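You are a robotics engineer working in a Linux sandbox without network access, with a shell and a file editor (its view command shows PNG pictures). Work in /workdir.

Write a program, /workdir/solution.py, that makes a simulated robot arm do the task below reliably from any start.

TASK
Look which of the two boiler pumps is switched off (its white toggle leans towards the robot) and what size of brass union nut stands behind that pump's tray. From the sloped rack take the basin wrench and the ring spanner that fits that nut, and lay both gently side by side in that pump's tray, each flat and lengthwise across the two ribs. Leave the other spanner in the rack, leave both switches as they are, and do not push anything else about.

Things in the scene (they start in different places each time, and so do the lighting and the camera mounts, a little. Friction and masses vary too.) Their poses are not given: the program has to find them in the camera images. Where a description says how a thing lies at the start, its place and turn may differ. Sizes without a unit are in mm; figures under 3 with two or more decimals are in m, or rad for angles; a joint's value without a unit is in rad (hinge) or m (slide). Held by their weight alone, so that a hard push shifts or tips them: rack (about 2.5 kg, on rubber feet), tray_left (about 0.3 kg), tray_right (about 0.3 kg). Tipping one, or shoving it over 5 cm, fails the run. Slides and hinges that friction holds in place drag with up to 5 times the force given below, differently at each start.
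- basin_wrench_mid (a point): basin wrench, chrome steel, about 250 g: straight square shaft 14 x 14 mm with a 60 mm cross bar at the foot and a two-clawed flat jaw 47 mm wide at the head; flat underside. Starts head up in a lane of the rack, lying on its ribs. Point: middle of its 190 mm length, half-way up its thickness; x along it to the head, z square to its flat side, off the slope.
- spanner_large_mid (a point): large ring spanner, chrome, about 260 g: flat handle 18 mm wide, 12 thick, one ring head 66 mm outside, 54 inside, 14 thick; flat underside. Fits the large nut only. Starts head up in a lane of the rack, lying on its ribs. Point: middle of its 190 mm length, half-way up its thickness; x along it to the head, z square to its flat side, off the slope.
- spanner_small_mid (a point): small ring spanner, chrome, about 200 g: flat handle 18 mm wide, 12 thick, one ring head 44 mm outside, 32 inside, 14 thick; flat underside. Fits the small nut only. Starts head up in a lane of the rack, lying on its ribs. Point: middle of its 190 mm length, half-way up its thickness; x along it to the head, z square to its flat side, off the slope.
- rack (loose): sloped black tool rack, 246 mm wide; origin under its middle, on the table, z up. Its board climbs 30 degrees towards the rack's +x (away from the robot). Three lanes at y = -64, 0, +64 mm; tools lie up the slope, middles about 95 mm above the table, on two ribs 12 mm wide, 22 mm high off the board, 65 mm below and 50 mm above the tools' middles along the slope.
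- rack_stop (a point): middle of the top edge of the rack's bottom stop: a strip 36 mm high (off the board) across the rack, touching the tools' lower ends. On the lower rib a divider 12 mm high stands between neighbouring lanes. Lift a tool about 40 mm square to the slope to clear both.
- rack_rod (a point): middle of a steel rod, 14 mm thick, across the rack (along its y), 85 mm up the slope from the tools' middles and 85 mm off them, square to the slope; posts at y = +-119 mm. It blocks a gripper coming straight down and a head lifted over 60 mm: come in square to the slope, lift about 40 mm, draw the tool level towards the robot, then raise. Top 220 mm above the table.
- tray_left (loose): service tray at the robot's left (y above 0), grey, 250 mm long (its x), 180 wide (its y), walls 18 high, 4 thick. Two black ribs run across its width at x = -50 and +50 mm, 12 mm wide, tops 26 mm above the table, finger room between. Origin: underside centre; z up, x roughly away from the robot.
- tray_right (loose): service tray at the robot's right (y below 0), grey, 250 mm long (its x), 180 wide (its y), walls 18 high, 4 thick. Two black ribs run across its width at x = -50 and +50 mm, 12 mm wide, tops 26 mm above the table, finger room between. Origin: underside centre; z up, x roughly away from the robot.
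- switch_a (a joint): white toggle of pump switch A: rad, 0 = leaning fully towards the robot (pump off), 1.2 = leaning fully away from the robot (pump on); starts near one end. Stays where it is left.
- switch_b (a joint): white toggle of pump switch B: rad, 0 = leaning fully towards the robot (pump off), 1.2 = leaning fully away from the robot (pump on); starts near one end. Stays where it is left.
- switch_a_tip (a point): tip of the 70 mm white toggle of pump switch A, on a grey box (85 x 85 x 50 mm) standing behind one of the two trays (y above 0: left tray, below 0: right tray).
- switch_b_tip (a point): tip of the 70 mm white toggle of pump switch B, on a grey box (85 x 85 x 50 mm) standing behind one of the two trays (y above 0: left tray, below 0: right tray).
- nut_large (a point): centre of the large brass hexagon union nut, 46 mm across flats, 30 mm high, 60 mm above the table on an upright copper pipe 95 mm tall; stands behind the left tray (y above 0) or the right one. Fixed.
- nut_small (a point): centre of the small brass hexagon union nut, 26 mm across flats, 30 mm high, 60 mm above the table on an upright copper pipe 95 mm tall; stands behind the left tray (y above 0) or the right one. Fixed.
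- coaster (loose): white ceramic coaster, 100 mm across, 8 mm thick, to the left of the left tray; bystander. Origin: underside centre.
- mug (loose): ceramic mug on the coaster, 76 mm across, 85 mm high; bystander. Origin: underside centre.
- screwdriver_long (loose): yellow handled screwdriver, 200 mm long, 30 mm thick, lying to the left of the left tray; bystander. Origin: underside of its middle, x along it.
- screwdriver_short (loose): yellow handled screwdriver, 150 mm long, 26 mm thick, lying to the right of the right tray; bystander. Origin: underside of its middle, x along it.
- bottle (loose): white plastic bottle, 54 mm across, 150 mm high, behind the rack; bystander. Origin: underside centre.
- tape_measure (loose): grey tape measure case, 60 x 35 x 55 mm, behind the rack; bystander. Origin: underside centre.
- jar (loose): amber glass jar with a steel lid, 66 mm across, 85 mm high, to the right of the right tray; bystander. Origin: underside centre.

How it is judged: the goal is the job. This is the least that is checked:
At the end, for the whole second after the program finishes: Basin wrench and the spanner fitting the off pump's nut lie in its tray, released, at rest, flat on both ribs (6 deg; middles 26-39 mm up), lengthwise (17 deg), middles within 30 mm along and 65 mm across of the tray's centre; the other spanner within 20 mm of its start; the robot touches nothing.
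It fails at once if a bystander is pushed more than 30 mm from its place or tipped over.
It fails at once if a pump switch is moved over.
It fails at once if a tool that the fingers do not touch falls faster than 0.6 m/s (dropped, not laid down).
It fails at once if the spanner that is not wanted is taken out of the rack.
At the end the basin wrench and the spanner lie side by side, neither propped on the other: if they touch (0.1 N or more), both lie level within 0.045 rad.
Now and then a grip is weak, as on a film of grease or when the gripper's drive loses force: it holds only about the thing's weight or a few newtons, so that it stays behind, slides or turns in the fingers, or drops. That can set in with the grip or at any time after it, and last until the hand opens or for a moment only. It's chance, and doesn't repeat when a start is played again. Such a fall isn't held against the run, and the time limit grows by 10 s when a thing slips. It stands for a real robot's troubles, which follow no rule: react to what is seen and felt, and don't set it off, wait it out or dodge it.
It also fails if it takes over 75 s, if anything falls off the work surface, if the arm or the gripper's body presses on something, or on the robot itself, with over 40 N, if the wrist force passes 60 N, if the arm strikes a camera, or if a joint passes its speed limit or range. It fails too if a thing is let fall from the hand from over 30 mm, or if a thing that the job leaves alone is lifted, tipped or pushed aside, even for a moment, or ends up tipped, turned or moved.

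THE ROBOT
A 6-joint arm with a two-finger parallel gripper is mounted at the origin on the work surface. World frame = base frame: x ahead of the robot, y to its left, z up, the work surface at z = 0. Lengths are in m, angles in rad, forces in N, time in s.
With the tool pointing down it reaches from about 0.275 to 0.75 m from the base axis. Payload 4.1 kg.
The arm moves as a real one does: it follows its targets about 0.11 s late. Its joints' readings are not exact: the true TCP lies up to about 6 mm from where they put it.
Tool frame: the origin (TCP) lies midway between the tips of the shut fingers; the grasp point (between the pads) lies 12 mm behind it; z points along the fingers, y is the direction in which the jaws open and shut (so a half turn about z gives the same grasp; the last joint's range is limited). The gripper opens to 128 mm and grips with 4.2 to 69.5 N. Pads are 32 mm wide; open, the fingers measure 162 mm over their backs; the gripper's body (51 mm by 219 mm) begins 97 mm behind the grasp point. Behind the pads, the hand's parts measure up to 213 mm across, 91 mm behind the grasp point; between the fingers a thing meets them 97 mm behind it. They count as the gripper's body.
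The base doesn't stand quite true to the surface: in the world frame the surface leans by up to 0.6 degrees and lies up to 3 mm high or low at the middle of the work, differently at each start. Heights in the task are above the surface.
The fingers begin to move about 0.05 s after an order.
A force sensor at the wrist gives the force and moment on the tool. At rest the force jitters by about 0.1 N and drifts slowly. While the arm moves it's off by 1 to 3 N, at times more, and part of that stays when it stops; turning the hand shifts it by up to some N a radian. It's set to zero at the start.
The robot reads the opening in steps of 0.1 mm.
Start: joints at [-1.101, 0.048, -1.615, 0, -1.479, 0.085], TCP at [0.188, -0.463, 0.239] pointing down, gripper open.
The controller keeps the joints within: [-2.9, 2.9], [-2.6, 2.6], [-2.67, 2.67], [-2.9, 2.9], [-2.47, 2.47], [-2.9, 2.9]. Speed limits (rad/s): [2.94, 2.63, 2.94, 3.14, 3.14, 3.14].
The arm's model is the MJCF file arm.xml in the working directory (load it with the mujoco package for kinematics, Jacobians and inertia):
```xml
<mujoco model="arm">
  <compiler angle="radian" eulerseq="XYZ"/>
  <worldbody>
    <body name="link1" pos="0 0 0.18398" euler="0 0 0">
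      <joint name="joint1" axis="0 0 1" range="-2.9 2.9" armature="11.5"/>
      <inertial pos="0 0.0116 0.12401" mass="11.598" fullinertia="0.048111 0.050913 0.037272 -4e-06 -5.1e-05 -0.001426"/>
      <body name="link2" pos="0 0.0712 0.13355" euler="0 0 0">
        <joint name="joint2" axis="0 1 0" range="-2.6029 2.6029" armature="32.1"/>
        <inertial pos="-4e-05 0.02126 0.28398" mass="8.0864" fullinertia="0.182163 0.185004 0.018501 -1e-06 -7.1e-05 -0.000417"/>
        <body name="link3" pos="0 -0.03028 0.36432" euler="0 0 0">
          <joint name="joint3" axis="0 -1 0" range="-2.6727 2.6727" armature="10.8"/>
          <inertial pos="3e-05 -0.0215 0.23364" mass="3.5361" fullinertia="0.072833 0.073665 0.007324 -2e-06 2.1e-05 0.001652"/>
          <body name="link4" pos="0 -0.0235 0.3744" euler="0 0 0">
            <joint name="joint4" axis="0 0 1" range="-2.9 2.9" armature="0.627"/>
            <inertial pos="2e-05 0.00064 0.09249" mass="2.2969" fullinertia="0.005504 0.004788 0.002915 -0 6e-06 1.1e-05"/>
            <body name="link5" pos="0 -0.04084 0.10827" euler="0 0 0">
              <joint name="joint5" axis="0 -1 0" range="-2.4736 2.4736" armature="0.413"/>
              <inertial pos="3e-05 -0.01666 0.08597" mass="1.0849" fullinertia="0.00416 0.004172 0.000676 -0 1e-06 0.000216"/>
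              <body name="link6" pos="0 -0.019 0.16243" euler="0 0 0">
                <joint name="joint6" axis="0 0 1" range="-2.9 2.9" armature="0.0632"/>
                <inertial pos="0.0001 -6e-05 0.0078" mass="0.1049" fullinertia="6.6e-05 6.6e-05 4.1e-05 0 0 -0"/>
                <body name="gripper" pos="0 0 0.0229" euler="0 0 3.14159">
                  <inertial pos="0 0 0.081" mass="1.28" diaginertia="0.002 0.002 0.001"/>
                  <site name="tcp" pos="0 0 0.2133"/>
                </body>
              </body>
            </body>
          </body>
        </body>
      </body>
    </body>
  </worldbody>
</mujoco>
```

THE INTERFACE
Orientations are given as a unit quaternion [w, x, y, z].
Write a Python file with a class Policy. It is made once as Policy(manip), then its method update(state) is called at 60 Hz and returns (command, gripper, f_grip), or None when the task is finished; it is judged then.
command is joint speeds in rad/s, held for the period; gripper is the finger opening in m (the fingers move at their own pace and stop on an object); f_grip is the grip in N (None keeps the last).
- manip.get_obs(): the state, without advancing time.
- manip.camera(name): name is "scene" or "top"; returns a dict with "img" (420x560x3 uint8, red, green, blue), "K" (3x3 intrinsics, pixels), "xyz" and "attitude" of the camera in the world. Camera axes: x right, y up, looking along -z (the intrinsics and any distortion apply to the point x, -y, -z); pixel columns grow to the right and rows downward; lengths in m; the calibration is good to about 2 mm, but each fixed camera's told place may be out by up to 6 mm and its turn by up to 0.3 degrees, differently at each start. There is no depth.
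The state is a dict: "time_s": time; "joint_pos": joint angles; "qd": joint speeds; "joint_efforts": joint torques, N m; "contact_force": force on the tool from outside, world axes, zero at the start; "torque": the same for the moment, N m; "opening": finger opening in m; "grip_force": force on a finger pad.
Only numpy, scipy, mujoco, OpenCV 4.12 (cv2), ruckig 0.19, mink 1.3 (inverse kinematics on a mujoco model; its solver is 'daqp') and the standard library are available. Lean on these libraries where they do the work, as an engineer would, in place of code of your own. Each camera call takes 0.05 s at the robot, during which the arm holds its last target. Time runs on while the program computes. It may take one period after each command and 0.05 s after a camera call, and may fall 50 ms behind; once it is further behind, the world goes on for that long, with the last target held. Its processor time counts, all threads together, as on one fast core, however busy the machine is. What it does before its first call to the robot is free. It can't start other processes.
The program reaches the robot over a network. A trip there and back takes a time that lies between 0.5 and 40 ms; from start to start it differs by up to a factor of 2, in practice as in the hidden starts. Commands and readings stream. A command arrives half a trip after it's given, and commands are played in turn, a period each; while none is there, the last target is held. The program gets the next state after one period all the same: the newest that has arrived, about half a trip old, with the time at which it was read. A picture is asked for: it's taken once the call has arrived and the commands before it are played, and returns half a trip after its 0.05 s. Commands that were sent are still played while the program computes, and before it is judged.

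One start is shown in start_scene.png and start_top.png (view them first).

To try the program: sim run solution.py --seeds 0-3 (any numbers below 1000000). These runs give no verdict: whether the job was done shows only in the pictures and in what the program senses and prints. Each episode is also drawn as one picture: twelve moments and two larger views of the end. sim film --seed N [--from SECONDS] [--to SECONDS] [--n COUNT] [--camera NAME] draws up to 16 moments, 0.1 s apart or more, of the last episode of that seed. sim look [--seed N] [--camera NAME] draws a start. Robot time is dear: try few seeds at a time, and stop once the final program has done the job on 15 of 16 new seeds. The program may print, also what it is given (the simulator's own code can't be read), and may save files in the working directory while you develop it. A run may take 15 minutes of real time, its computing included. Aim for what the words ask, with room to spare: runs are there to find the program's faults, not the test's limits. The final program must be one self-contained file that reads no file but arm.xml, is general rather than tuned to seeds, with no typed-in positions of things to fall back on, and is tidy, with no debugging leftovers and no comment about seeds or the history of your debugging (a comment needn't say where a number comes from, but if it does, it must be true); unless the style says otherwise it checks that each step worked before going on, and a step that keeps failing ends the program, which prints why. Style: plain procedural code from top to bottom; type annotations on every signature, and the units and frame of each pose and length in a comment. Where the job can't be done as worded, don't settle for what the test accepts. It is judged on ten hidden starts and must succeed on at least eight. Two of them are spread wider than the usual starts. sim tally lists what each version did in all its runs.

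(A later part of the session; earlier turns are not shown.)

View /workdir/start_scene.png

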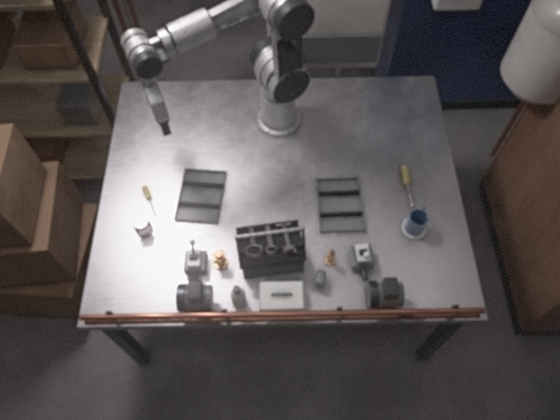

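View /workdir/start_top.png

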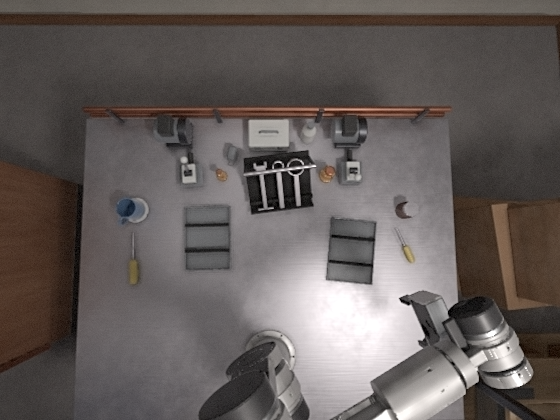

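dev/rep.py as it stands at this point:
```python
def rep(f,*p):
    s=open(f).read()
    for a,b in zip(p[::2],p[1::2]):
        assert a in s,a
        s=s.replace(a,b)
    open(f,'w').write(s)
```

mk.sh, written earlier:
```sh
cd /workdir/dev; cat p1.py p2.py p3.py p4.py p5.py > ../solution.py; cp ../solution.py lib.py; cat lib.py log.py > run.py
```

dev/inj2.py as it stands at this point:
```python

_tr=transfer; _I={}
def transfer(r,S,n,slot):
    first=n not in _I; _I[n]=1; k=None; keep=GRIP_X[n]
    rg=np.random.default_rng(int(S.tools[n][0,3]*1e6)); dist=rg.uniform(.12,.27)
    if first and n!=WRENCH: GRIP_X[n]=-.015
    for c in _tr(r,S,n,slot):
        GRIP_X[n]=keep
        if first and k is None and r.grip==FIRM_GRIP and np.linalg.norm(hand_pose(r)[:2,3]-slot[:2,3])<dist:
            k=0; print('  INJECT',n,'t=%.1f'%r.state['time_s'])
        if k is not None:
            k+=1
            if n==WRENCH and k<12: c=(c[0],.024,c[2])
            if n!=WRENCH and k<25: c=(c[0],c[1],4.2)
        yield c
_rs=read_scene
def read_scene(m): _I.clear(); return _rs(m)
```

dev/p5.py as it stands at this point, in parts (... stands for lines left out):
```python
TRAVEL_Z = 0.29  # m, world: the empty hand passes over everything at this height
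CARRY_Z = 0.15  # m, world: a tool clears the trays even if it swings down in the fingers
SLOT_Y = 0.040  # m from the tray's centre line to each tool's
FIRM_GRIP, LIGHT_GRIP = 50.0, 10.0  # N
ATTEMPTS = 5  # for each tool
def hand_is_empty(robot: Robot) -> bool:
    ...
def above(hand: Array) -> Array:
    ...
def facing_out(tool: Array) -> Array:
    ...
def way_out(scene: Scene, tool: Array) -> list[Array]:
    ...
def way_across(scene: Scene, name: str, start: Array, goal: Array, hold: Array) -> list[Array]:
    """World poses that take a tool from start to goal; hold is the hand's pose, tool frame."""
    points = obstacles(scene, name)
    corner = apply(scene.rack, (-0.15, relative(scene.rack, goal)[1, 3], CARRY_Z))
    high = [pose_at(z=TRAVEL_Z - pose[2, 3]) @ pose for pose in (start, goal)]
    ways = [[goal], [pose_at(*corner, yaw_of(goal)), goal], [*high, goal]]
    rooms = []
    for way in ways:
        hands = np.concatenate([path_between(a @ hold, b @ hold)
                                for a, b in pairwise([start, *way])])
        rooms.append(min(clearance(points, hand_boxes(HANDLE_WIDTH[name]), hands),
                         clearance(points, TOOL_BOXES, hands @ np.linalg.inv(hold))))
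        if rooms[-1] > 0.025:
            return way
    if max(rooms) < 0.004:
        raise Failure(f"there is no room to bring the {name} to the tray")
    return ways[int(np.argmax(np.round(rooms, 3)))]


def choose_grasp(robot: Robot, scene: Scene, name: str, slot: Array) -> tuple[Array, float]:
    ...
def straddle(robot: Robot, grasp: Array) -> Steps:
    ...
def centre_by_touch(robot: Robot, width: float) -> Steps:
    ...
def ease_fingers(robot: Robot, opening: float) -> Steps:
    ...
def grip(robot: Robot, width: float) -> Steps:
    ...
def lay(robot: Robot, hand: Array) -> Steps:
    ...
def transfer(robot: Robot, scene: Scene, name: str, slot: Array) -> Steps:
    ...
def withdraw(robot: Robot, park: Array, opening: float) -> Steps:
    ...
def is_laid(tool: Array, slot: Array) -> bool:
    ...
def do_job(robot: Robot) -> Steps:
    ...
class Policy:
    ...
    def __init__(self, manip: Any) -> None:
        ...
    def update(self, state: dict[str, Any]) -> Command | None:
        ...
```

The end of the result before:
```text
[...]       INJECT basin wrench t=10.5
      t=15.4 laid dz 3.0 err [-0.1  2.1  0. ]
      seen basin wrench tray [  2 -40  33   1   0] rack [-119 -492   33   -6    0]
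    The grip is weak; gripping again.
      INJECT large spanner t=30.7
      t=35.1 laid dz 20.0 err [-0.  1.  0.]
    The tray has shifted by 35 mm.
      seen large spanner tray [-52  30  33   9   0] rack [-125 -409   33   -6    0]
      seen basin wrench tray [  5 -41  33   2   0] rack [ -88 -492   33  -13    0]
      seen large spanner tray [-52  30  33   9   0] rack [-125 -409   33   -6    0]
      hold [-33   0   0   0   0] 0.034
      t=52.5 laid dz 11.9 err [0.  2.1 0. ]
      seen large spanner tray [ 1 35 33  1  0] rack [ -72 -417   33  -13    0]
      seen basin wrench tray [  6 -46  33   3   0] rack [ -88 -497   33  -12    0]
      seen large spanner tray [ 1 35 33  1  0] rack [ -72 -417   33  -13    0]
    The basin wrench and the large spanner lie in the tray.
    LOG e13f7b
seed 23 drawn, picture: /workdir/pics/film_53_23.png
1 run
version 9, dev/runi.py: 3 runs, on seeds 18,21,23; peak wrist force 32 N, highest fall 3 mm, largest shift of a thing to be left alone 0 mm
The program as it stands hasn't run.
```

```bash
cd /workdir/dev; python - <<'E'
from rep import rep
s=open('p5.py').read(); a=s.index('def lay('); b=s.index('def transfer')
s=s[:a]+'''def ease_down(robot: Robot, height: float, free: Array) -> Steps:
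    """Bring a tool that touches the tray onto both ribs, with the hand near height (m, world).

    A light grip lets a tool that has turned in the fingers swing level. The hand gives way
    along it, so that its lower end doesn't push the tray. free: force without contact, N, world.
    """
    robot.grip = LIGHT_GRIP
    yield from wait(robot, 2 * ARM_LAG)
    hand = hand_pose(robot)
    along = pose_at(yaw=yaw_of(hand))[:3, 0]
    slant = 0.0  # rad from straight down
    while hand[2, 3] > height - 0.016 and not hand_is_empty(robot):
        force = robot.state["contact_force"] - free
        speed, limit = (0.020, 15.0) if hand[2, 3] > height + 0.016 else (0.006, 5.0)
        if force[2] > limit:
            yield from move(robot, pose_at(z=speed * ARM_LAG) @ hand, 0.3)
            return
        push = force @ along - np.clip(force @ along, -0.4, 0.4)
        slant = np.clip(slant + (1.5 * push - 0.5 * slant) * PERIOD, -1.25, 1.25)
        step = speed * PERIOD * (np.sin(slant) * along - (0, 0, np.cos(slant)))
        hand = pose_at(*step) @ hand
        yield send(robot, solve_joints(robot, hand, robot.joints))


def lay(robot: Robot, hand: Array) -> Steps:
    """Lower the held tool until the ribs bear it, as expected at this world pose of the hand."""
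    free = yield from resting(robot, "contact_force")
    yield from move(robot, pose_at(z=0.032) @ hand, 0.09,
                    lambda now: hand_is_empty(now) or now.state["contact_force"][2] > free[2] + 4)
    if not (yield from probe(robot, pose_at(z=0.011) @ hand, 0.022, free, 3.5, hand_is_empty)):
        yield from probe(robot, pose_at(z=-0.014) @ hand, 0.007, free, 2.0, hand_is_empty)
    yield from ease_down(robot, hand[2, 3], free)

    miss = hand_pose(robot)[:3, 3] - hand[:3, 3]
    if np.linalg.norm(miss[:2]) > 0.010 and not hand_is_empty(robot):
        print("The tool had turned in the fingers; moving it back to its place.")
        robot.grip = FIRM_GRIP
        yield from move(robot, pose_at(z=0.012) @ hand_pose(robot), 0.05, hand_is_empty)
        yield from move(robot, pose_at(z=miss[2] + 0.012) @ hand, 0.1, hand_is_empty)
        yield from probe(robot, pose_at(z=-0.014) @ hand, 0.010, free, 2.5, hand_is_empty)
        yield from ease_down(robot, hand[2, 3], free)


'''+s[b:]
open('p5.py','w').write(s)
rep('p5.py',"    return ways[int(np.argmax(np.round(rooms, 3)))]","    return next(way for way, room in zip(ways, rooms) if room > 0.75 * max(rooms))")
E
sh mk.sh; cat run.py inj2.py > runi.py; sed -i 's/if n==WRENCH and k<12/if 0/; s/if first and n!=WRENCH/if first/; s/if n!=WRENCH and k<25/if k<25/' runi.py; cd ..; sim run dev/runi.py --seeds 18;  sim run dev/runi.py --seeds 23; sim tally | tail -2
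```

```text
seed 18: ran (71.2 s, 6.74 s of it while the program computed)
  peaks (forces smoothed over 0.04 s; joint_speed as a share of its limit): {'wrist_N': 15.28, 'joint_speed': 0.56}
  printed:
    The right pump is off; its nut takes the large spanner.
      way 2
      INJECT basin wrench t=10.5
    The tool had turned in the fingers; moving it back to its place.
      t=21.0 laid dz 8.7 err [ 3.8  5.7 -0. ]
    The tray has shifted by 30 mm.
      seen basin wrench tray [-29 -35  33  -6   0] rack [  39 -314   33   40    0]
      t=38.6 laid dz 0.9 err [ 3.3 10.7 -0. ]
      seen basin wrench tray [ -2 -39  33  -1   0] rack [  60 -297   33   46    0]
      way 2
      INJECT large spanner t=53.9
    The tool had turned in the fingers; moving it back to its place.
      t=63.5 laid dz 3.1 err [ 1.2  7.6 -0. ]
    The tray has shifted by 11 mm.
      seen large spanner tray [17 46 33 -1  0] rack [   7 -235   33   46    0]
      seen basin wrench tray [  1 -37  33   1   0] rack [  56 -303   33   48    0]
      seen large spanner tray [17 46 33 -1  0] rack [   7 -235   33   46    0]
    The basin wrench and the large spanner lie in the tray.
    LOG 5b4e92
seed 18 drawn, picture: /workdir/pics/film_54_18.png
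1 run
seed 23: ran (41.68 s, 1.79 s of it while the program computed)
  peaks (forces smoothed over 0.04 s; joint_speed as a share of its limit): {'wrist_N': 13.57, 'joint_speed': 0.56}
  printed:
    The right pump is off; its nut takes the large spanner.
      INJECT basin wrench t=10.5
      t=15.8 laid dz 3.5 err [-0.1  2.1  0. ]
      seen basin wrench tray [  2 -40  33   0   0] rack [-120 -492   33   -7    0]
      INJECT large spanner t=30.0
      t=36.5 laid dz 6.9 err [-0.  1.  0.]
      seen large spanner tray [-1 42 33  0  0] rack [-113 -411   33   -7    0]
    The basin wrench and the large spanner lie in the tray.
    LOG e13f7b
seed 23 drawn, picture: /workdir/pics/film_55_23.png
1 run
version 10, dev/runi.py: 2 runs, on seeds 18,23; peak wrist force 15 N, highest fall 1 mm, largest shift of a thing to be left alone 0 mm
The program as it stands hasn't run.
```

```bash
cd /workdir/dev; python - <<'E'
from lib import *
import pickle
np.set_printoptions(suppress=True,precision=2,linewidth=200)
L,V=pickle.load(open('/workdir/data/log_5b4e92.pkl','rb')); r=Robot(None,mink.Configuration(mujoco.MjModel.from_xml_path('arm.xml')),{},None,0,0,np.zeros(3))
for l in [l for l in L if 12<l[0]['time_s']<21.2][::8]:
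    r.joints=l[1]; print(round(l[0]['time_s'],2),(hand_pose(r)[:3,3]*1e3).round(),l[0]['contact_force'].round(1),l[0]['torque'][1].round(2),round(l[0]['grip_force']))
E
```

```text
12.01 [ 357. -291.  150.] [ 0.6  0.2 -2. ] -0.03 50
12.14 [ 378. -306.  150.] [ 1.7 -1.  -3.3] -0.14 50
12.28 [ 387. -312.  150.] [ 0.8 -2.  -3.2] -0.14 50
12.41 [ 387. -312.  150.] [ 0.3 -0.5 -2.9] -0.06 50
12.54 [ 387. -312.  150.] [-0.6 -0.5 -3.8] 0.07 50
12.68 [ 387. -312.  150.] [-0.1 -0.3 -3. ] 0.03 50
12.81 [ 387. -312.  144.] [-0.1 -0.7 -2.8] 0.08 50
12.94 [ 387. -312.  133.] [-0.3 -0.4 -1.5] -0.02 50
13.07 [ 387. -312.  121.] [ 0.4 -0.2 -2.9] 0.05 50
13.21 [ 387. -312.  111.] [-2.6  0.1 11.7] 0.01 50
13.34 [ 387. -312.  110.] [-2.3 -1.2  9. ] -0.16 50
13.47 [ 387. -312.  110.] [-1.1 -0.8  0.5] 0.16 10
13.61 [ 387. -312.  109.] [-0.1 -0.5 -2.4] 0.05 10
13.74 [ 387. -312.  106.] [-0.5 -0.7 -2.5] 0.04 10
13.88 [ 387. -312.  104.] [-1.8 -0.8  1. ] 0.19 10
14.01 [ 387. -312.  101.] [-1.  -0.7  0.6] 0.13 10
14.14 [ 387. -312.   98.] [-1.4 -0.6  0.8] 0.11 10
14.28 [ 386. -312.   96.] [-1.  -0.2  0.4] 0.11 10
14.41 [ 385. -312.   93.] [-1.4 -0.4  0.5] 0.1 10
14.54 [ 384. -312.   91.] [-0.7 -0.6  0.7] 0.09 10
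14.68 [ 383. -313.   88.] [-1.2 -0.  -0.2] 0.09 10
14.81 [ 381. -313.   86.] [-1.2 -0.1  0. ] 0.08 10
14.94 [ 380. -313.   84.] [ 0.  -0.  -0.6] -0.08 10
15.07 [ 378. -313.   82.] [ 0.7 -0.1 -0.7] -0.3 10
15.21 [ 377. -313.   79.] [ 0.9  0.  -0.9] -0.32 10
15.34 [ 377. -313.   77.] [-0.  -0.4 -0.6] -0.13 10
15.47 [ 376. -313.   74.] [-1.5 -0.3  0.2] 0.09 10
15.61 [ 375. -313.   72.] [-0.8 -0.4 -0.3] 0.08 10
15.74 [ 374. -314.   69.] [-0.4 -0.3 -0.4] 0.08 10
15.88 [ 374. -314.   66.] [-1.5 -0.3  0.2] 0.08 10
16.01 [ 373. -314.   64.] [-0.8 -0.3  0.1] 0.06 10
16.14 [ 372. -314.   61.] [ 0.2  0.2 -0.7] -0.09 10
16.27 [ 371. -314.   59.] [ 0.7  0.4 -0.5] -0.25 10
16.41 [ 371. -314.   56.] [ 0.3  0.  -0.7] -0.25 10
16.54 [ 370. -314.   54.] [-0.  -0.5 -0.8] 0.0 10
16.68 [ 370. -314.   51.] [-1.1 -0.4 -0.3] 0.07 10
16.81 [ 370. -314.   49.] [-0.8 -0.5 -1.2] 0.06 10
16.94 [ 370. -314.   48.] [-0.5 -0.6 -0.8] -0.06 10
17.07 [ 369. -314.   47.] [-0.9  0.  -0.6] 0.07 10
17.21 [ 369. -314.   46.] [-0.8  0.2 -0.4] 0.03 10
17.34 [ 369. -314.   46.] [-0.1 -0.1 -0.7] -0.06 10
17.48 [ 369. -314.   45.] [ 0.3  0.1 -0.8] -0.13 10
17.61 [ 369. -314.   44.] [-0.1  0.5 -0.6] -0.16 10
17.74 [ 369. -314.   43.] [ 0.1  0.1 -0.4] -0.18 10
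17.88 [ 369. -314.   42.] [ 0.7 -0.1 -0.4] -0.19 10
18.01 [ 369. -314.   42.] [ 0.5 -0.3 -0.4] -0.17 10
18.14 [ 369. -314.   41.] [-0.1 -0.2 -0. ] -0.06 10
18.27 [ 369. -314.   40.] [-1.2 -0.4  2. ] 0.03 12
18.41 [ 369. -314.   41.] [-2.7  2.  13.9] 0.26 18
18.54 [ 369. -314.   43.] [-2.3  1.1 10.2] 0.25 56
18.68 [ 369. -314.   49.] [ 0.2 -0.7 -3.6] 0.1 50
18.81 [ 369. -314.   53.] [-0.2 -0.4 -3.3] 0.09 50
18.94 [ 371. -314.   53.] [ 0.4 -0.5 -2.3] 0.04 50
19.07 [ 382. -313.   53.] [-0.5 -0.5 -2.8] 0.21 50
19.21 [ 387. -312.   53.] [ 0.7  0.4 -3.4] 0.01 50
19.34 [ 387. -312.   52.] [ 1.  -0.6 -2.9] -0.03 50
19.48 [ 387. -312.   51.] [ 0.3 -0.2 -2.9] 0.11 50
19.61 [ 387. -312.   49.] [-0.  -0.6 -2.9] 0.08 50
19.74 [ 387. -312.   48.] [ 0.3 -0.8 -2.6] 0.06 50
19.88 [ 387. -312.   47.] [-0.4 -0.2 -2.4] 0.08 50
20.01 [ 387. -312.   45.] [ 0.1 -0.  -2.4] 0.08 50
20.14 [ 387. -312.   44.] [ 0.2 -0.4 -2.4] 0.09 50
20.27 [ 387. -312.   43.] [ 0.1 -0.2 -2.8] 0.07 50
20.41 [ 387. -312.   41.] [ 0.4  0.2 -2.6] 0.08 50
20.54 [ 387. -312.   40.] [ 0.4 -0.2 -2.5] 0.09 50
20.68 [ 387. -312.   41.] [-1.6  3.  10.6] 0.5 18
20.81 [ 387. -312.   41.] [-1.   1.7  5.5] 0.37 15
20.94 [ 387. -312.   42.] [-0.6  1.6  4.9] 0.26 15
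21.07 [ 387. -312.   42.] [-0.   0.1 -0.1] -0.0 0
```

```bash
cd /workdir/dev; python - <<'E'
from rep import rep
rep('p5.py',"-0.4, 0.4)","-0.2, 0.2)","(1.5 * push - 0.5 * slant) * PERIOD","3.5 * push * PERIOD")
E
sh mk.sh; cat run.py inj2.py > runi.py; sed -i 's/if n==WRENCH and k<12/if 0/; s/if first and n!=WRENCH/if first/; s/if n!=WRENCH and k<25/if k<25/' runi.py; cd ..; sim run dev/runi.py --seeds 18-19; awk 'length>100{print FILENAME": "FNR}' solution.py; sed -n '/handling the tools/,$p' solution.py
```

```text
seed 18: ran (71.9 s, 6.59 s of it while the program computed)
  peaks (forces smoothed over 0.04 s; joint_speed as a share of its limit): {'wrist_N': 17.0, 'joint_speed': 0.56}
  printed:
    The right pump is off; its nut takes the large spanner.
      way 2
      INJECT basin wrench t=10.5
    The tool had turned in the fingers; moving it back to its place.
      t=21.3 laid dz 8.6 err [ 3.8  5.7 -0. ]
    The tray has shifted by 30 mm.
      seen basin wrench tray [-30 -35  33  -5   0] rack [  38 -314   33   41    0]
      t=38.7 laid dz 0.8 err [ 3.2 11.  -0. ]
      seen basin wrench tray [ -1 -40  33   0   0] rack [  61 -297   33   46    0]
      way 2
      INJECT large spanner t=54.0
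    The tool had turned in the fingers; moving it back to its place.
      t=64.1 laid dz 2.4 err [ 1.1  7.8 -0. ]
    The tray has shifted by 13 mm.
      seen large spanner tray [18 45 33 -1  0] rack [   6 -236   33   46    0]
      seen basin wrench tray [  3 -38  33   3   0] rack [  56 -304   33   50    0]
      seen large spanner tray [18 45 33 -1  0] rack [   6 -236   33   46    0]
    The basin wrench and the large spanner lie in the tray.
    LOG 5b4e92
seed 19: ran (64.97 s, 3.68 s of it while the program computed)
  peaks (forces smoothed over 0.04 s; joint_speed as a share of its limit): {'wrist_N': 13.32, 'joint_speed': 0.56}
  printed:
    The left pump is off; its nut takes the small spanner.
      INJECT basin wrench t=10.6
    The tool had turned in the fingers; moving it back to its place.
      t=19.8 laid dz 12.6 err [ 0.7  5.1 -0. ]
    The tray has shifted by 48 mm.
      seen basin wrench tray [-49  33  34  -3   6] rack [-227  416   34    3    6]
      hold [-29   0   0   0   0] 0.045
      t=38.7 laid dz 9.6 err [ 1.2  9.6 -0. ]
      seen basin wrench tray [-11  40  33   0   0] rack [-190  427   33    6    0]
      INJECT small spanner t=53.8
      t=59.0 laid dz 3.6 err [0.6 5.8 0. ]
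      seen small spanner tray [ -3 -42  33   0   0] rack [-173  346   33    6    0]
    The basin wrench and the small spanner lie in the tray.
    LOG 4bcff6
seed 18 drawn, picture: /workdir/pics/film_57_18.png
seed 19 drawn, picture: /workdir/pics/film_57_19.png
2 run
solution.py: 798
# ------------------------------------------------------------------------ handling the tools

TRAVEL_Z = 0.29  # m, world: the empty hand passes over everything at this height
CARRY_Z = 0.15  # m, world: a tool clears the trays even if it swings down in the fingers
SLOT_Y = 0.040  # m from the tray's centre line to each tool's
FIRM_GRIP, LIGHT_GRIP = 50.0, 10.0  # N
ATTEMPTS = 5  # for each tool


def hand_is_empty(robot: Robot) -> bool:
    """Whether the fingers have shut further than any handle would let them."""
    return robot.state["opening"] < 0.009


def above(hand: Array) -> Array:
    """Upright world pose at travel height from which the hand comes in to this world pose."""
    x, y, _ = apply(hand, (0, 0, (TRAVEL_Z - hand[2, 3]) / hand[2, 2]))
    outward = max(1.0, 0.30 / np.hypot(x, y))
    return pose_at(x * outward, y * outward, TRAVEL_Z, yaw_of(hand))


def facing_out(tool: Array) -> Array:
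    """A half turn (tool frame) if the tool at this world pose points at the base, else none."""
    return pose_at(yaw=np.pi * (np.cos(yaw_of(tool) - np.arctan2(tool[1, 3], tool[0, 3])) < -0.5))


def way_out(scene: Scene, tool: Array) -> list[Array]:
    """World poses that take a tool up from this world pose, out from under the rod, and level."""
    # Straight up clears the stop, and a tool that slips here falls back where it lay.
    poses = [pose_at(z=0.040) @ tool]
    x, y, _ = relative(scene.rack, tool)[:3, 3]
    if abs(y) < RACK_HALF_WIDTH + 0.03:
        if x > -0.06:
            poses.append(pose_at(*(-(x + 0.07) * scene.rack[:3, 0])) @ poses[0])
        x = min(x, -0.15)
    return [*poses, pose_at(*apply(scene.rack, (x, y, CARRY_Z)), yaw_of(tool))]


def way_across(scene: Scene, name: str, start: Array, goal: Array, hold: Array) -> list[Array]:
    """World poses that take a tool from start to goal; hold is the hand's pose, tool frame."""
    points = obstacles(scene, name)
    corner = apply(scene.rack, (-0.15, relative(scene.rack, goal)[1, 3], CARRY_Z))
    high = [pose_at(z=TRAVEL_Z - pose[2, 3]) @ pose for pose in (start, goal)]
    ways = [[goal], [pose_at(*corner, yaw_of(goal)), goal], [*high, goal]]
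    rooms = []
    for way in ways:
        hands = np.concatenate([path_between(a @ hold, b @ hold)
                                for a, b in pairwise([start, *way])])
        rooms.append(min(clearance(points, hand_boxes(HANDLE_WIDTH[name]), hands),
                         clearance(points, TOOL_BOXES, hands @ np.linalg.inv(hold))))
        if rooms[-1] > 0.025:
            return way
    if max(rooms) < 0.004:
        raise Failure(f"there is no room to bring the {name} to the tray")
    return next(way for way, room in zip(ways, rooms) if room > 0.75 * max(rooms))


def choose_grasp(robot: Robot, scene: Scene, name: str, slot: Array) -> tuple[Array, float]:
    """The hand's pose in the tool frame, and its opening (m), to take a tool to a world pose.

    A square grasp where the tool balances is best; it is shifted or tilted for room or reach.
    """
    tool, points = scene.tools[name], obstacles(scene, name)
    near_tool, near_slot = (points[np.linalg.norm(points[:, :2] - pose[:2, 3], axis=1) < 0.18]
                            for pose in (tool, slot))
    choices = []
    for along, tilt, opening in grid((0, -0.012, -0.024, -0.036),
                                     (0, -0.2, 0.2, -0.45, 0.45), (0.045, 0.034)):
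        hold = pose_at(GRIP_X[name] + along, climb=tilt) @ facing_out(tool)
        room_to_take = clearance(near_tool, hand_boxes(opening), [tool @ hold])
        room_to_lay = clearance(near_slot, hand_boxes(0.032)[1:], [slot @ hold])
        merit = (min(room_to_take, 0.008) + 0.5 * min(room_to_lay, 0.018) + 0.3 * opening
                 - 0.08 * abs(along) - 0.008 * abs(tilt))
        if room_to_lay > 0.002:
            choices.append((merit, hold, opening))
    for _, hold, opening in sorted(choices, key=lambda choice: -choice[0]):
        grasp = tool @ hold
        way_in = path_between(above(grasp), grasp @ pose_at(z=0.04))
        if clearance(near_tool, hand_boxes(opening), way_in) < 0.006:
            continue
        swing = path_between(hand_pose(robot), way_in[0], round_base=True)
        carried = np.array([tool, *way_out(scene, tool), slot]) @ hold
        try:
            joint_path(robot, np.concatenate([swing[::3], way_in[::3], carried]), robot.joints)
        except Failure:
            continue
        return hold, opening
    raise Failure(f"the {name} lies where the hand can't get at it")


def straddle(robot: Robot, grasp: Array) -> Steps:
    """Lower the open fingers round the handle at this world pose. Returns True if they got there."""
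    for aside in (0.0, 0.010, -0.010):
        yield from move(robot, grasp @ pose_at(y=aside, z=0.030), 0.3)
        free = yield from resting(robot, "contact_force")
        if not (yield from probe(robot, grasp @ pose_at(y=aside), 0.016, free, 4.0)):
            return True
        # Fingertips that are past the handle's middle have met what the tool lies on.
        if relative(grasp, hand_pose(robot))[2, 3] < FINGERTIP:
            yield from move(robot, hand_pose(robot) @ pose_at(z=0.001), 0.05)
            return True
        yield from move(robot, grasp @ pose_at(y=aside, z=0.030), 0.1)
    return False


def centre_by_touch(robot: Robot, width: float) -> Steps:
    """Close until a finger meets a handle of this width (m), then centre the hand on it."""
    hand = hand_pose(robot)
    free = yield from resting(robot, "torque")
    twist = 0.0
    while abs(twist) < 0.08 and robot.state["grip_force"] < 2.0 and not hand_is_empty(robot):
        if robot.opening == 0.0:
            return
        robot.opening = max(robot.opening - 0.030 * PERIOD, 0.0)
        yield from wait(robot, PERIOD)
        twist = (robot.state["torque"] - free) @ hand[:3, 0]
    robot.opening = robot.state["opening"]
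    slack = max(robot.opening - width, 0.0)
    yield from move(robot, hand @ pose_at(y=np.sign(twist) * slack / 2), 0.05)


def ease_fingers(robot: Robot, opening: float) -> Steps:
    """Move the fingers slowly to an opening (m)."""
    ticks = int(abs(opening - robot.state["opening"]) / (0.06 * PERIOD)) + 2
    for target in np.linspace(robot.state["opening"], opening, ticks):
        robot.opening = float(target)
        yield from wait(robot, PERIOD)


def grip(robot: Robot, width: float) -> Steps:
    """Grip a handle of this width (m), afresh if the grip is weak. Returns True if it's held."""
    for _ in range(3):
        yield from ease_fingers(robot, 0.0)
        robot.grip = FIRM_GRIP
        yield from wait(robot, 0.2)
        if abs(robot.state["opening"] - width) > 0.004:
            return False
        if robot.state["grip_force"] > 0.7 * FIRM_GRIP:
            return True
        print("The grip is weak; gripping again.")
        robot.grip = LIGHT_GRIP
        yield from ease_fingers(robot, width + 0.016)
        yield from wait(robot, ARM_LAG)
    return False


def ease_down(robot: Robot, height: float, free: Array) -> Steps:
    """Bring a tool that touches the tray onto both ribs, with the hand near height (m, world).

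    A light grip lets a tool that has turned in the fingers swing level. The hand gives way
    along it, so that its lower end doesn't push the tray. free: force without contact, N, world.
    """
    robot.grip = LIGHT_GRIP
    yield from wait(robot, 2 * ARM_LAG)
    hand = hand_pose(robot)
    along = pose_at(yaw=yaw_of(hand))[:3, 0]
    slant = 0.0  # rad from straight down
    while hand[2, 3] > height - 0.016 and not hand_is_empty(robot):
        force = robot.state["contact_force"] - free
        speed, limit = (0.020, 15.0) if hand[2, 3] > height + 0.016 else (0.006, 5.0)
        if force[2] > limit:
            yield from move(robot, pose_at(z=speed * ARM_LAG) @ hand, 0.3)
            return
        push = force @ along - np.clip(force @ along, -0.2, 0.2)
        slant = np.clip(slant + 3.5 * push * PERIOD, -1.25, 1.25)
        step = speed * PERIOD * (np.sin(slant) * along - (0, 0, np.cos(slant)))
        hand = pose_at(*step) @ hand
        yield send(robot, solve_joints(robot, hand, robot.joints))


def lay(robot: Robot, hand: Array) -> Steps:
    """Lower the held tool until the ribs bear it, as expected at this world pose of the hand."""
    free = yield from resting(robot, "contact_force")
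    yield from move(robot, pose_at(z=0.032) @ hand, 0.09,
                    lambda now: hand_is_empty(now) or now.state["contact_force"][2] > free[2] + 4)
    if not (yield from probe(robot, pose_at(z=0.011) @ hand, 0.022, free, 3.5, hand_is_empty)):
        yield from probe(robot, pose_at(z=-0.014) @ hand, 0.007, free, 2.0, hand_is_empty)
    yield from ease_down(robot, hand[2, 3], free)

    miss = hand_pose(robot)[:3, 3] - hand[:3, 3]
    if np.linalg.norm(miss[:2]) > 0.010 and not hand_is_empty(robot):
        print("The tool had turned in the fingers; moving it back to its place.")
        robot.grip = FIRM_GRIP
        yield from move(robot, pose_at(z=0.012) @ hand_pose(robot), 0.05, hand_is_empty)
        yield from move(robot, pose_at(z=miss[2] + 0.012) @ hand, 0.1, hand_is_empty)
        yield from probe(robot, pose_at(z=-0.014) @ hand, 0.010, free, 2.5, hand_is_empty)
        yield from ease_down(robot, hand[2, 3], free)


def transfer(robot: Robot, scene: Scene, name: str, slot: Array) -> Steps:
    """Make one attempt to take a tool from where it was last seen to a world pose in the tray."""
    tool, width = scene.tools[name], HANDLE_WIDTH[name]
    slot = slot @ facing_out(tool)
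    hold, robot.opening = choose_grasp(robot, scene, name, slot)
    yield from move(robot, above(tool @ hold), 0.8, round_base=True)
    if not (yield from straddle(robot, tool @ hold)):
        print(f"The fingers found no room beside the {name}.")
        return
    yield from centre_by_touch(robot, width)
    # The hand is now truly over the handle, which shows how far arm and cameras disagree.
    robot.error -= relative(tool, hand_pose(robot))[1, 3] * tool[:3, 1]
    if not (yield from grip(robot, width)):
        print(f"The fingers got no good hold of the {name}.")
        return

    hold = relative(tool, hand_pose(robot))
    way = way_out(scene, tool)
    way += way_across(scene, name, way[-1], pose_at(z=CARRY_Z - slot[2, 3]) @ slot, hold)
    for pose in way:
        yield from move(robot, pose @ hold, 0.1 if pose is way[0] else 0.35, hand_is_empty)
        if hand_is_empty(robot):
            break
    else:
        yield from lay(robot, slot @ hold)
    if hand_is_empty(robot):
        print(f"The {name} slipped out of the fingers.")


def withdraw(robot: Robot, park: Array, opening: float) -> Steps:
    """Let go, and park the hand at this world pose and opening (m), out of the cameras' way."""
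    robot.grip = LIGHT_GRIP
    if not hand_is_empty(robot):
        yield from ease_fingers(robot, max(robot.opening, robot.state["opening"] + 0.014))
        yield from wait(robot, ARM_LAG)
    yield from move(robot, hand_pose(robot) @ pose_at(z=0.035), 0.3)
    yield from move(robot, above(hand_pose(robot)), 0.6)
    robot.opening = opening
    yield from move(robot, park, 0.8, round_base=True)
    yield from wait(robot, ARM_LAG)


def is_laid(tool: Array, slot: Array) -> bool:
    """Whether a tool lies flat and lengthwise in its slot (both world poses)."""
    error = relative(slot, tool)
    return bool(np.all(np.abs(error[:3, 3]) < (0.020, 0.016, 0.004))
                and np.all(np.abs(error[1:3, 0]) < np.sin(np.radians((8, 2)))))


def do_job(robot: Robot) -> Steps:
    """Read the scene, then move tools until the cameras show both lying in the tray."""
    park, wide_open = hand_pose(robot), robot.opening
    scene = read_scene(robot.manip)
    # The first tool goes on the side away from the rack, so the second needn't pass over it.
    far = SLOT_Y * np.sign(scene.tray[1, 3])
    slots = {name: pose_at(0.0, y, RIB_TOP + TOOL_HALF_THICKNESS)  # m, tray frame
             for name, y in ((WRENCH, far), (scene.spanner, -far))}
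    attempts = dict.fromkeys(slots, 0)
    empty: dict[str, list[View]] = {}
    name = WRENCH
    while waiting := [tool for tool, slot in slots.items()
                      if not is_laid(scene.tools[tool], scene.tray @ slot)]:
        name = name if name in waiting else waiting[0]
        if attempts[name] == ATTEMPTS:
            raise Failure(f"the {name} isn't in the tray after {ATTEMPTS} attempts")
        attempts[name] += 1
        if name not in empty:
            empty[name] = [without_tool(view, name, scene.tools[name]) for view in scene.views]

        yield from transfer(robot, scene, name, scene.tray @ slots[name])
        yield from withdraw(robot, park, wide_open)
        look_again(robot.manip, scene, name, empty)
    print(f"The {WRENCH} and the {scene.spanner} lie in the tray.")


class Policy:
    """Feeds the robot's readings to do_job and hands back its commands."""

    def __init__(self, manip: Any) -> None:
        cv2.setNumThreads(1)
        model = mink.Configuration(mujoco.MjModel.from_xml_path("arm.xml"))
        state = manip.get_obs()
        self.robot = Robot(manip, model, state, np.array(state["joint_pos"]), state["opening"],
                           LIGHT_GRIP, np.zeros(3))
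        self.steps = do_job(self.robot)

    def update(self, state: dict[str, Any]) -> Command | None:
        self.robot.state = state
        try:
            return next(self.steps, None)
        except Failure as failure:
            print(f"Stopping: {failure}.")
            return None
```

```bash
cd /workdir/dev; python - <<'E'
from rep import rep
rep('p5.py','''    yield from move(robot, pose_at(z=0.032) @ hand, 0.09,
                    lambda now: hand_is_empty(now) or now.state["contact_force"][2] > free[2] + 4)
    if not (yield from probe(robot, pose_at(z=0.011) @ hand, 0.022, free, 3.5, hand_is_empty)):
        yield from probe(robot, pose_at(z=-0.014) @ hand, 0.007, free, 2.0, hand_is_empty)
''','''    # Ever slower: height (m) over the expected pose, speed (m/s), force (N) that means a touch.
    for height, speed, limit in ((0.030, 0.045, 3.5), (0.011, 0.022, 3.0), (-0.014, 0.007, 2.0)):
        if (yield from probe(robot, pose_at(z=height) @ hand, speed, free, limit, hand_is_empty)):
            break
''','''        push = force @ along - np.clip(force @ along, -0.2, 0.2)
        slant = np.clip(slant + 3.5 * push * PERIOD, -1.25, 1.25)
''','''        veer = 3.0 * force @ along if force[2] > 1.0 else -3.0 * slant  # rad/s
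        slant = np.clip(slant + veer * PERIOD, -1.25, 1.25)
''','''    # The hand is now truly over the handle, which shows how far arm and cameras disagree.
    robot.error -= relative(tool, hand_pose(robot))[1, 3] * tool[:3, 1]
''','','''    hold = relative(tool, hand_pose(robot))
''','''    # The hand is now truly on the handle, which shows how far arm and cameras disagree.
    robot.error -= relative(tool, hand_pose(robot))[1, 3] * tool[:3, 1]
    hold = relative(tool, hand_pose(robot))
''',"Returns True if they got there.","Returns True once there.",
"        robot.grip = FIRM_GRIP\n        yield from move(robot, pose_at(z=0.012)","        robot.grip = FIRM_GRIP\n        yield from wait(robot, ARM_LAG)\n        yield from move(robot, pose_at(z=0.012)")
E
sh mk.sh; cat run.py inj2.py > runi.py; sed -i 's/if n==WRENCH and k<12/if 0/; s/if first and n!=WRENCH/if first/; s/if n!=WRENCH and k<25/if k<25/' runi.py; cd ..; sim run dev/runi.py --seeds 18-19
```

```text
seed 18: ran (76.56 s, 9.22 s of it while the program computed)
  peaks (forces smoothed over 0.04 s; joint_speed as a share of its limit): {'wrist_N': 24.44, 'joint_speed': 0.56}
  printed:
    The right pump is off; its nut takes the large spanner.
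      way 2
      INJECT basin wrench t=10.5
    The tool had turned in the fingers; moving it back to its place.
      t=20.1 laid dz 16.4 err [ 3.8  5.7 -0. ]
      seen basin wrench tray [  0 -35  33   0   0] rack [  36 -317   33   40    0]
      INJECT large spanner t=34.3
    The tool had turned in the fingers; moving it back to its place.
      t=46.1 laid dz 12.0 err [ 3.9  5.8 -0. ]
    The tray has shifted by 55 mm.
      seen large spanner tray [-58  24  33  14   0] rack [ -15 -255   33   43    0]
      seen basin wrench tray [  5 -41  33   1   0] rack [  71 -281   33   31    0]
      seen large spanner tray [-58  23  33  14   0] rack [ -15 -255   33   43    0]
      hold [-9  0  0  0  0] 0.045
      t=68.3 laid dz -3.8 err [ 3.2 10.3 -0. ]
      seen large spanner tray [ 1 40 33 -1  0] rack [  28 -212   33   28    0]
      seen basin wrench tray [  1 -41  33   2   0] rack [  68 -283   33   31    0]
      seen large spanner tray [ 1 40 33 -1  0] rack [  28 -212   33   28    0]
    The basin wrench and the large spanner lie in the tray.
    LOG 5b4e92
seed 19: ran (67.69 s, 3.79 s of it while the program computed)
  peaks (forces smoothed over 0.04 s; joint_speed as a share of its limit): {'wrist_N': 11.73, 'joint_speed': 0.56}
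  printed:
    The left pump is off; its nut takes the small spanner.
      INJECT basin wrench t=10.6
    The tool had turned in the fingers; moving it back to its place.
      t=21.0 laid dz 12.7 err [ 0.7  5.1 -0. ]
    The tray has shifted by 47 mm.
      seen basin wrench tray [-56  32  33   1   0] rack [-234  415   33    5    0]
      hold [-29   0   0   0   0] 0.045
      t=40.5 laid dz 9.4 err [ 0.7  4.5 -0. ]
      seen basin wrench tray [-1 44 33  0  0] rack [-180  432   33    5    0]
      INJECT small spanner t=55.8
      t=61.7 laid dz 4.5 err [ 0.8  5.6 -0. ]
      seen small spanner tray [ -1 -42  33   1   0] rack [-173  346   33    5    0]
    The basin wrench and the small spanner lie in the tray.
    LOG 4bcff6
seed 18 drawn, picture: /workdir/pics/film_59_18.png
seed 19 drawn, picture: /workdir/pics/film_59_19.png
2 run
```

```bash
cd /workdir/dev; cat > tr.py <<'E'
from lib import *
import pickle,sys
np.set_printoptions(suppress=True,precision=2,linewidth=200)
L,V=pickle.load(open(f'/workdir/data/log_{sys.argv[1]}.pkl','rb')); r=Robot(None,mink.Configuration(mujoco.MjModel.from_xml_path('arm.xml')),{},None,0,0,np.zeros(3))
for l in [l for l in L if float(sys.argv[2])<l[0]['time_s']<float(sys.argv[3])][::int(sys.argv[4])]:
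    r.joints=l[1]; print(round(l[0]['time_s'],2),(hand_pose(r)[:3,3]*1e3).round(),l[0]['contact_force'].round(1),l[0]['torque'][:2].round(2),round(l[0]['grip_force']))
E
python tr.py 4bcff6 11.5 21.2 10; echo; python tr.py 5b4e92 34.3 46.3 12
```

```text
11.52 [369. 467. 150.] [-0.3  0.4 -2.7] [0.01 0.01] 50
11.68 [369. 467. 143.] [-0.1  0.4 -2.7] [0.01 0.03] 50
11.85 [369. 467. 136.] [ 0.4 -0.4 -3.9] [0.01 0.06] 50
12.02 [369. 467. 128.] [-0.4 -0.1 -4.2] [0.01 0.05] 50
12.18 [369. 467. 121.] [-0.  -0.3 -3.8] [0.02 0.03] 50
12.35 [369. 467. 125.] [ 0.1  1.3 -2. ] [ 0.35 -0.2 ] 10
12.52 [369. 467. 124.] [ 0.3  0.1 -3.4] [0.02 0.02] 10
12.68 [369. 467. 121.] [-0.2  0.1 -3.4] [0.02 0.03] 10
12.85 [369. 467. 117.] [-1.8 -0.   1.3] [0.01 0.27] 10
13.02 [367. 467. 115.] [-2.1 -0.5  1.3] [0.   0.23] 10
13.18 [364. 467. 114.] [ 1.2  1.  -1.4] [ 0.27 -0.27] 10
13.35 [362. 467. 111.] [ 0.8  0.2 -1.5] [-0.02 -0.41] 10
13.52 [361. 467. 108.] [-1.7 -0.2  1. ] [-0.08  0.24] 10
13.68 [358. 467. 106.] [-1.3 -0.4  1.3] [-0.06  0.18] 10
13.85 [355. 467. 105.] [ 1.4  1.  -1.8] [ 0.21 -0.39] 10
14.02 [353. 467. 103.] [ 0.7  0.  -1.6] [-0.02 -0.42] 10
14.18 [352. 467.  99.] [-0.6 -0.  -0.1] [-0.15 -0.  ] 10
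14.35 [350. 467.  96.] [-1.3 -0.6  0.6] [-0.12  0.14] 10
14.52 [347. 467.  95.] [-0.2  0.7 -0.6] [ 0.12 -0.18] 10
14.68 [345. 467.  93.] [-0.5  0.3 -3.7] [0.03 0.21] 10
14.85 [343. 466.  90.] [-0.3  0.2 -3.1] [0.02 0.06] 10
15.02 [342. 466.  87.] [-0.2  0.5 -3.1] [0.01 0.06] 10
15.18 [341. 466.  84.] [-0.2  0.7 -3.4] [0.01 0.05] 10
15.35 [341. 466.  81.] [-1.3  0.  -1.2] [-0.03  0.22] 10
15.52 [340. 466.  77.] [ 0.5  0.5 -3.4] [0.02 0.06] 10
15.68 [339. 466.  74.] [ 0.2  0.3 -2.8] [0.01 0.06] 10
15.85 [338. 466.  71.] [ 0.1  0.5 -2.7] [0.01 0.05] 10
16.02 [338. 466.  68.] [-0.3  0.2 -1. ] [ 0.03 -0.03] 10
16.18 [336. 466.  65.] [-0.6  0.6 -0.1] [ 0.11 -0.03] 10
16.35 [334. 466.  62.] [-0.2  0.6 -1.3] [ 0.15 -0.17] 10
16.52 [332. 466.  59.] [ 0.8 -0.1 -1.1] [ 0.1  -0.28] 10
16.68 [332. 466.  56.] [ 0.3  0.3 -1. ] [-0.01 -0.2 ] 10
16.85 [331. 466.  53.] [-1.2 -0.1 -0.7] [ 0.04 -0.04] 10
17.02 [329. 466.  50.] [ 0.3  0.5 -1.6] [ 0.15 -0.26] 10
17.18 [328. 466.  48.] [ 0.6  0.6 -1.3] [ 0.1  -0.27] 10
17.35 [328. 466.  47.] [-0.1 -0.4 -1.3] [-0.1  -0.15] 10
17.52 [328. 466.  46.] [-0.7 -0.3 -1.1] [-0.01 -0.06] 10
17.68 [327. 466.  46.] [ 0.7 -0.8  4. ] [-0.17 -0.34] 10
17.85 [327. 466.  47.] [ 1.4 -1.3  4.5] [-0.22 -0.49] 50
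18.02 [327. 466.  49.] [2.5 0.4 2.8] [ 0.07 -0.69] 50
18.18 [327. 466.  57.] [ 0.4 -0.4 -4.3] [-0.04  0.1 ] 50
18.35 [328. 466.  59.] [-0.1  0.1 -2.6] [0.03 0.05] 50
18.52 [339. 466.  59.] [-1.1 -0.6 -3.1] [0.01 0.21] 50
18.68 [356. 467.  59.] [-1.2 -0.1 -2.6] [-0.02  0.2 ] 50
18.85 [369. 467.  59.] [-0.3  0.5 -2.6] [-0.02  0.13] 50
19.02 [369. 467.  58.] [ 0.   0.2 -2.4] [0.   0.08] 50
19.18 [369. 467.  56.] [-0.2 -0.1 -3.4] [-0.01  0.08] 50
19.35 [369. 467.  54.] [-0.2  0.4 -2.9] [0.02 0.06] 50
19.52 [369. 467.  53.] [ 0.2  0.2 -3.6] [0.01 0.07] 50
19.68 [369. 467.  51.] [ 0.1  0.5 -3.4] [0.01 0.07] 50
19.85 [369. 467.  49.] [ 0.  -0.3 -3.1] [0.01 0.07] 50
20.02 [369. 467.  48.] [-0.2 -0.1 -3. ] [0.02 0.07] 50
20.18 [369. 467.  46.] [ 0.3  0.3 -3.4] [0.01 0.07] 50
20.35 [369. 467.  47.] [-1.6  0.1  2.6] [0.04 0.14] 10
20.52 [369. 467.  47.] [-0.8  0.5  1.4] [0.07 0.07] 10
20.68 [369. 467.  46.] [-0.7  0.2  0.1] [0.06 0.04] 10
20.85 [369. 467.  45.] [-2.2 -0.1  3.9] [-0.03  0.26] 10
21.02 [369. 467.  46.] [-1.1 -0.1  5.8] [0.01 0.13] 10
21.18 [369. 467.  46.] [ 0.  -0.1 -0.1] [ 0.01 -0.  ] 0

34.31 [ 394. -102.  150.] [ 0.1  0.1 -2.2] [0.01 0.07] 50
34.51 [ 386. -169.  150.] [ 0.7 -1.5 -4.8] [0.01 0.03] 4
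34.71 [ 380. -218.  150.] [-0.8 -2.  -3.8] [-0.14  0.03] 4
34.91 [ 378. -233.  150.] [ 0.3 -2.9 -3. ] [-0.19  0.02] 50
35.11 [ 378. -233.  150.] [ 0.3 -0.3 -3. ] [0.   0.02] 50
35.31 [ 378. -233.  146.] [ 0.1 -0.5 -2.4] [0.03 0.07] 50
35.51 [ 378. -233.  137.] [-0.2 -1.1 -3.3] [0.   0.01] 50
35.71 [ 378. -233.  128.] [-0.2 -1.3 -2.9] [0.01 0.03] 50
35.91 [ 378. -233.  119.] [ 0.7 -0.9 -3. ] [0.   0.01] 50
36.11 [ 378. -233.  124.] [-0.2 -0.1 -3.1] [0.02 0.06] 10
36.31 [ 378. -233.  122.] [ 0.1 -0.3 -3. ] [-0.    0.02] 10
36.51 [ 378. -233.  118.] [-2.4 -0.6  7.6] [-0.14  0.38] 10
36.71 [ 375. -233.  116.] [-2.7 -0.8  6.6] [-0.24  0.55] 10
36.91 [ 371. -234.  115.] [ 0.1 -0.6 -0.1] [-0.1  -0.13] 10
37.11 [ 367. -234.  113.] [ 0.8 -0.5  0.3] [ 0.04 -0.23] 10
37.31 [ 364. -234.  111.] [ 0.3 -0.3  1.4] [ 0.06 -0.06] 10
37.51 [ 361. -235.  109.] [-0.6 -0.5  1.2] [-0.03  0.02] 10
37.71 [ 357. -235.  108.] [ 0.2 -0.4 -1. ] [ 0.03 -0.24] 10
37.91 [ 353. -236.  106.] [-0.2 -0.5 -1. ] [ 0.03 -0.25] 10
38.11 [ 349. -236.  105.] [ 0.4 -0.3 -0.5] [ 0.02 -0.24] 10
38.31 [ 346. -236.  103.] [ 0.7 -0.3 -0.9] [ 0.03 -0.23] 10
38.51 [ 343. -237.  100.] [-0.1 -0.5 -0.4] [-0.01 -0.14] 10
38.71 [ 339. -237.   98.] [ 0.4 -0.4 -1. ] [ 0.02 -0.25] 10
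38.91 [ 336. -238.   96.] [ 0.7 -0.5 -0.8] [ 0.05 -0.24] 10
39.11 [ 333. -238.   93.] [ 0.5 -0.5 -0.5] [ 0.01 -0.1 ] 10
39.31 [ 330. -238.   91.] [-0.3 -0.8  0.7] [-0.05 -0.04] 10
39.51 [ 327. -239.   89.] [ 0.7 -0.6 -0.7] [ 0.05 -0.24] 10
39.71 [ 324. -239.   87.] [ 0.7 -0.4 -0.6] [ 0.04 -0.25] 10
39.91 [ 321. -239.   84.] [ 1.5 -0.7 -0.5] [-0.02 -0.24] 10
40.11 [ 319. -239.   80.] [-0.1 -0.2 -0. ] [ 0.04 -0.02] 10
40.31 [ 317. -240.   77.] [-0.2 -0.6 -0.4] [-0.04 -0.1 ] 10
40.51 [ 313. -240.   75.] [ 0.5 -0.7 -0.8] [ 0.01 -0.25] 10
40.71 [ 311. -240.   72.] [ 0.7  0.1 -0.9] [ 0.06 -0.24] 10
40.91 [ 309. -241.   68.] [ 0.7 -0.2 -0.5] [ 0.07 -0.25] 10
41.11 [ 307. -241.   65.] [-0.2 -0.4 -0.3] [ 0.03 -0.04] 10
41.31 [ 304. -241.   62.] [ 0.6 -0.5 -1.3] [-0.01 -0.24] 10
41.51 [ 302. -241.   59.] [ 0.  -0.2 -1. ] [ 0.02 -0.24] 10
41.71 [ 300. -242.   55.] [ 0.5 -0.3 -1.1] [ 0.05 -0.23] 10
41.91 [ 298. -242.   52.] [1.3 0.8 1.3] [ 0.33 -0.38] 10
42.11 [ 297. -242.   49.] [-1.5 -0.7  2.2] [-0.02  0.17] 10
42.31 [ 297. -242.   50.] [ 0.2 -1.7  1. ] [-0.23 -0.2 ] 50
42.51 [ 297. -242.   55.] [ 0.3 -1.  -3.1] [-0.02  0.07] 50
42.71 [ 297. -242.   62.] [-0.6  0.1 -2.2] [0.   0.08] 50
42.91 [ 304. -241.   62.] [-0.7 -0.5 -2.8] [-0.04  0.15] 50
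43.11 [ 324. -239.   62.] [-1.4 -0.2 -3.3] [-0.01  0.09] 50
43.31 [ 344. -237.   62.] [-0.7 -0.9 -1.2] [-0.08  0.26] 50
43.51 [ 364. -234.   62.] [-1.1 -1.1 -3.3] [-0.06  0.34] 50
43.71 [ 378. -233.   62.] [-0.4 -0.2 -2.8] [-0.04  0.21] 50
43.91 [ 378. -233.   60.] [ 0.3 -0.3 -3. ] [-0.02  0.05] 50
44.11 [ 378. -233.   58.] [ 0.1 -0.5 -2.7] [0.   0.09] 50
44.31 [ 378. -233.   56.] [-1.1 -0.1 -2.2] [0.02 0.27] 50
44.51 [ 378. -233.   54.] [-1.  -0.5 -1.5] [0.01 0.31] 50
44.71 [ 378. -233.   52.] [-1.2 -0.5 -1.8] [-0.    0.27] 50
44.91 [ 378. -233.   50.] [-1.2 -0.2 -2.7] [0.01 0.31] 50
45.11 [ 378. -233.   48.] [-0.7 -0.4 -2.8] [0.01 0.26] 50
45.31 [ 378. -233.   46.] [-0.7 -0.4 -2.3] [0.02 0.26] 50
45.51 [ 378. -233.   44.] [-0.4 -0.2 -2.4] [0.02 0.25] 50
45.71 [ 378. -233.   44.] [-1.6 -0.6  5.8] [-0.05  0.32] 10
45.91 [ 378. -233.   44.] [-1.5 -0.7  2.4] [-0.04  0.33] 10
46.11 [ 378. -233.   45.] [ 0.3 -1.  -2.6] [-0.04  0.05] 10
```

```bash
cd /workdir/dev; python - <<'E'
s=open('p5.py').read(); a=s.index('\n    miss = hand_pose'); b=s.index('\n\ndef transfer')
open('p5.py','w').write(s[:a]+s[b:])
E
sh mk.sh; cat run.py inj2.py > runi.py; sed -i 's/if n==WRENCH and k<12/if 0/; s/if first and n!=WRENCH/if first/; s/if n!=WRENCH and k<25/if k<25/' runi.py; cd ..; sim run dev/runi.py --seeds 18-19; sim tally | tail -2
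```

```text
seed 18: ran (68.67 s, 6.77 s of it while the program computed)
  peaks (forces smoothed over 0.04 s; joint_speed as a share of its limit): {'wrist_N': 15.85, 'joint_speed': 0.56}
  printed:
    The right pump is off; its nut takes the large spanner.
      way 2
      INJECT basin wrench t=10.5
      t=20.4 laid dz 7.3 err [ 3.8  5.7 -0. ]
    The tray has shifted by 19 mm.
      seen basin wrench tray [-49 -29  33  -5   0] rack [  15 -340   33   39    0]
      hold [-29   0   0   0   0] 0.045
      t=38.3 laid dz 1.4 err [ 3.3 12.  -0. ]
      seen basin wrench tray [ -1 -41  33  -1   0] rack [  58 -315   33   43    0]
      way 2
      INJECT large spanner t=53.3
      t=60.1 laid dz 9.1 err [0.6 8.  0. ]
      seen large spanner tray [ 8 42 33 -1  0] rack [   7 -249   33   44    0]
      seen basin wrench tray [ -4 -39  33   0   0] rack [  55 -316   33   44    0]
      seen large spanner tray [ 8 42 33 -1  0] rack [   7 -249   33   44    0]
    The basin wrench and the large spanner lie in the tray.
    LOG 5b4e92
seed 19: ran (63.83 s, 3.56 s of it while the program computed)
  peaks (forces smoothed over 0.04 s; joint_speed as a share of its limit): {'wrist_N': 11.72, 'joint_speed': 0.56}
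  printed:
    The left pump is off; its nut takes the small spanner.
      INJECT basin wrench t=10.5
      t=17.7 laid dz 15.0 err [ 0.7  5.1 -0. ]
    The tray has shifted by 9 mm.
      seen basin wrench tray [-59  36  33   0   6] rack [-276  407   33    8    6]
      hold [-29   0   0   0   0] 0.045
      t=36.7 laid dz 9.6 err [ 0.7  5.6 -0. ]
      seen basin wrench tray [-7 40 33  0  0] rack [-225  419   33    9    0]
      INJECT small spanner t=51.8
      t=57.9 laid dz 3.9 err [ 0.7  5.7 -0. ]
      seen small spanner tray [ -2 -42  33   0   0] rack [-208  338   33    9    0]
    The basin wrench and the small spanner lie in the tray.
    LOG 4bcff6
seed 18 drawn, picture: /workdir/pics/film_61_18.png
seed 19 drawn, picture: /workdir/pics/film_61_19.png
2 run
version 13, dev/runi.py: 2 runs, on seeds 18-19; peak wrist force 16 N, highest fall 1 mm, largest shift of a thing to be left alone 0 mm
The program as it stands hasn't run.
```

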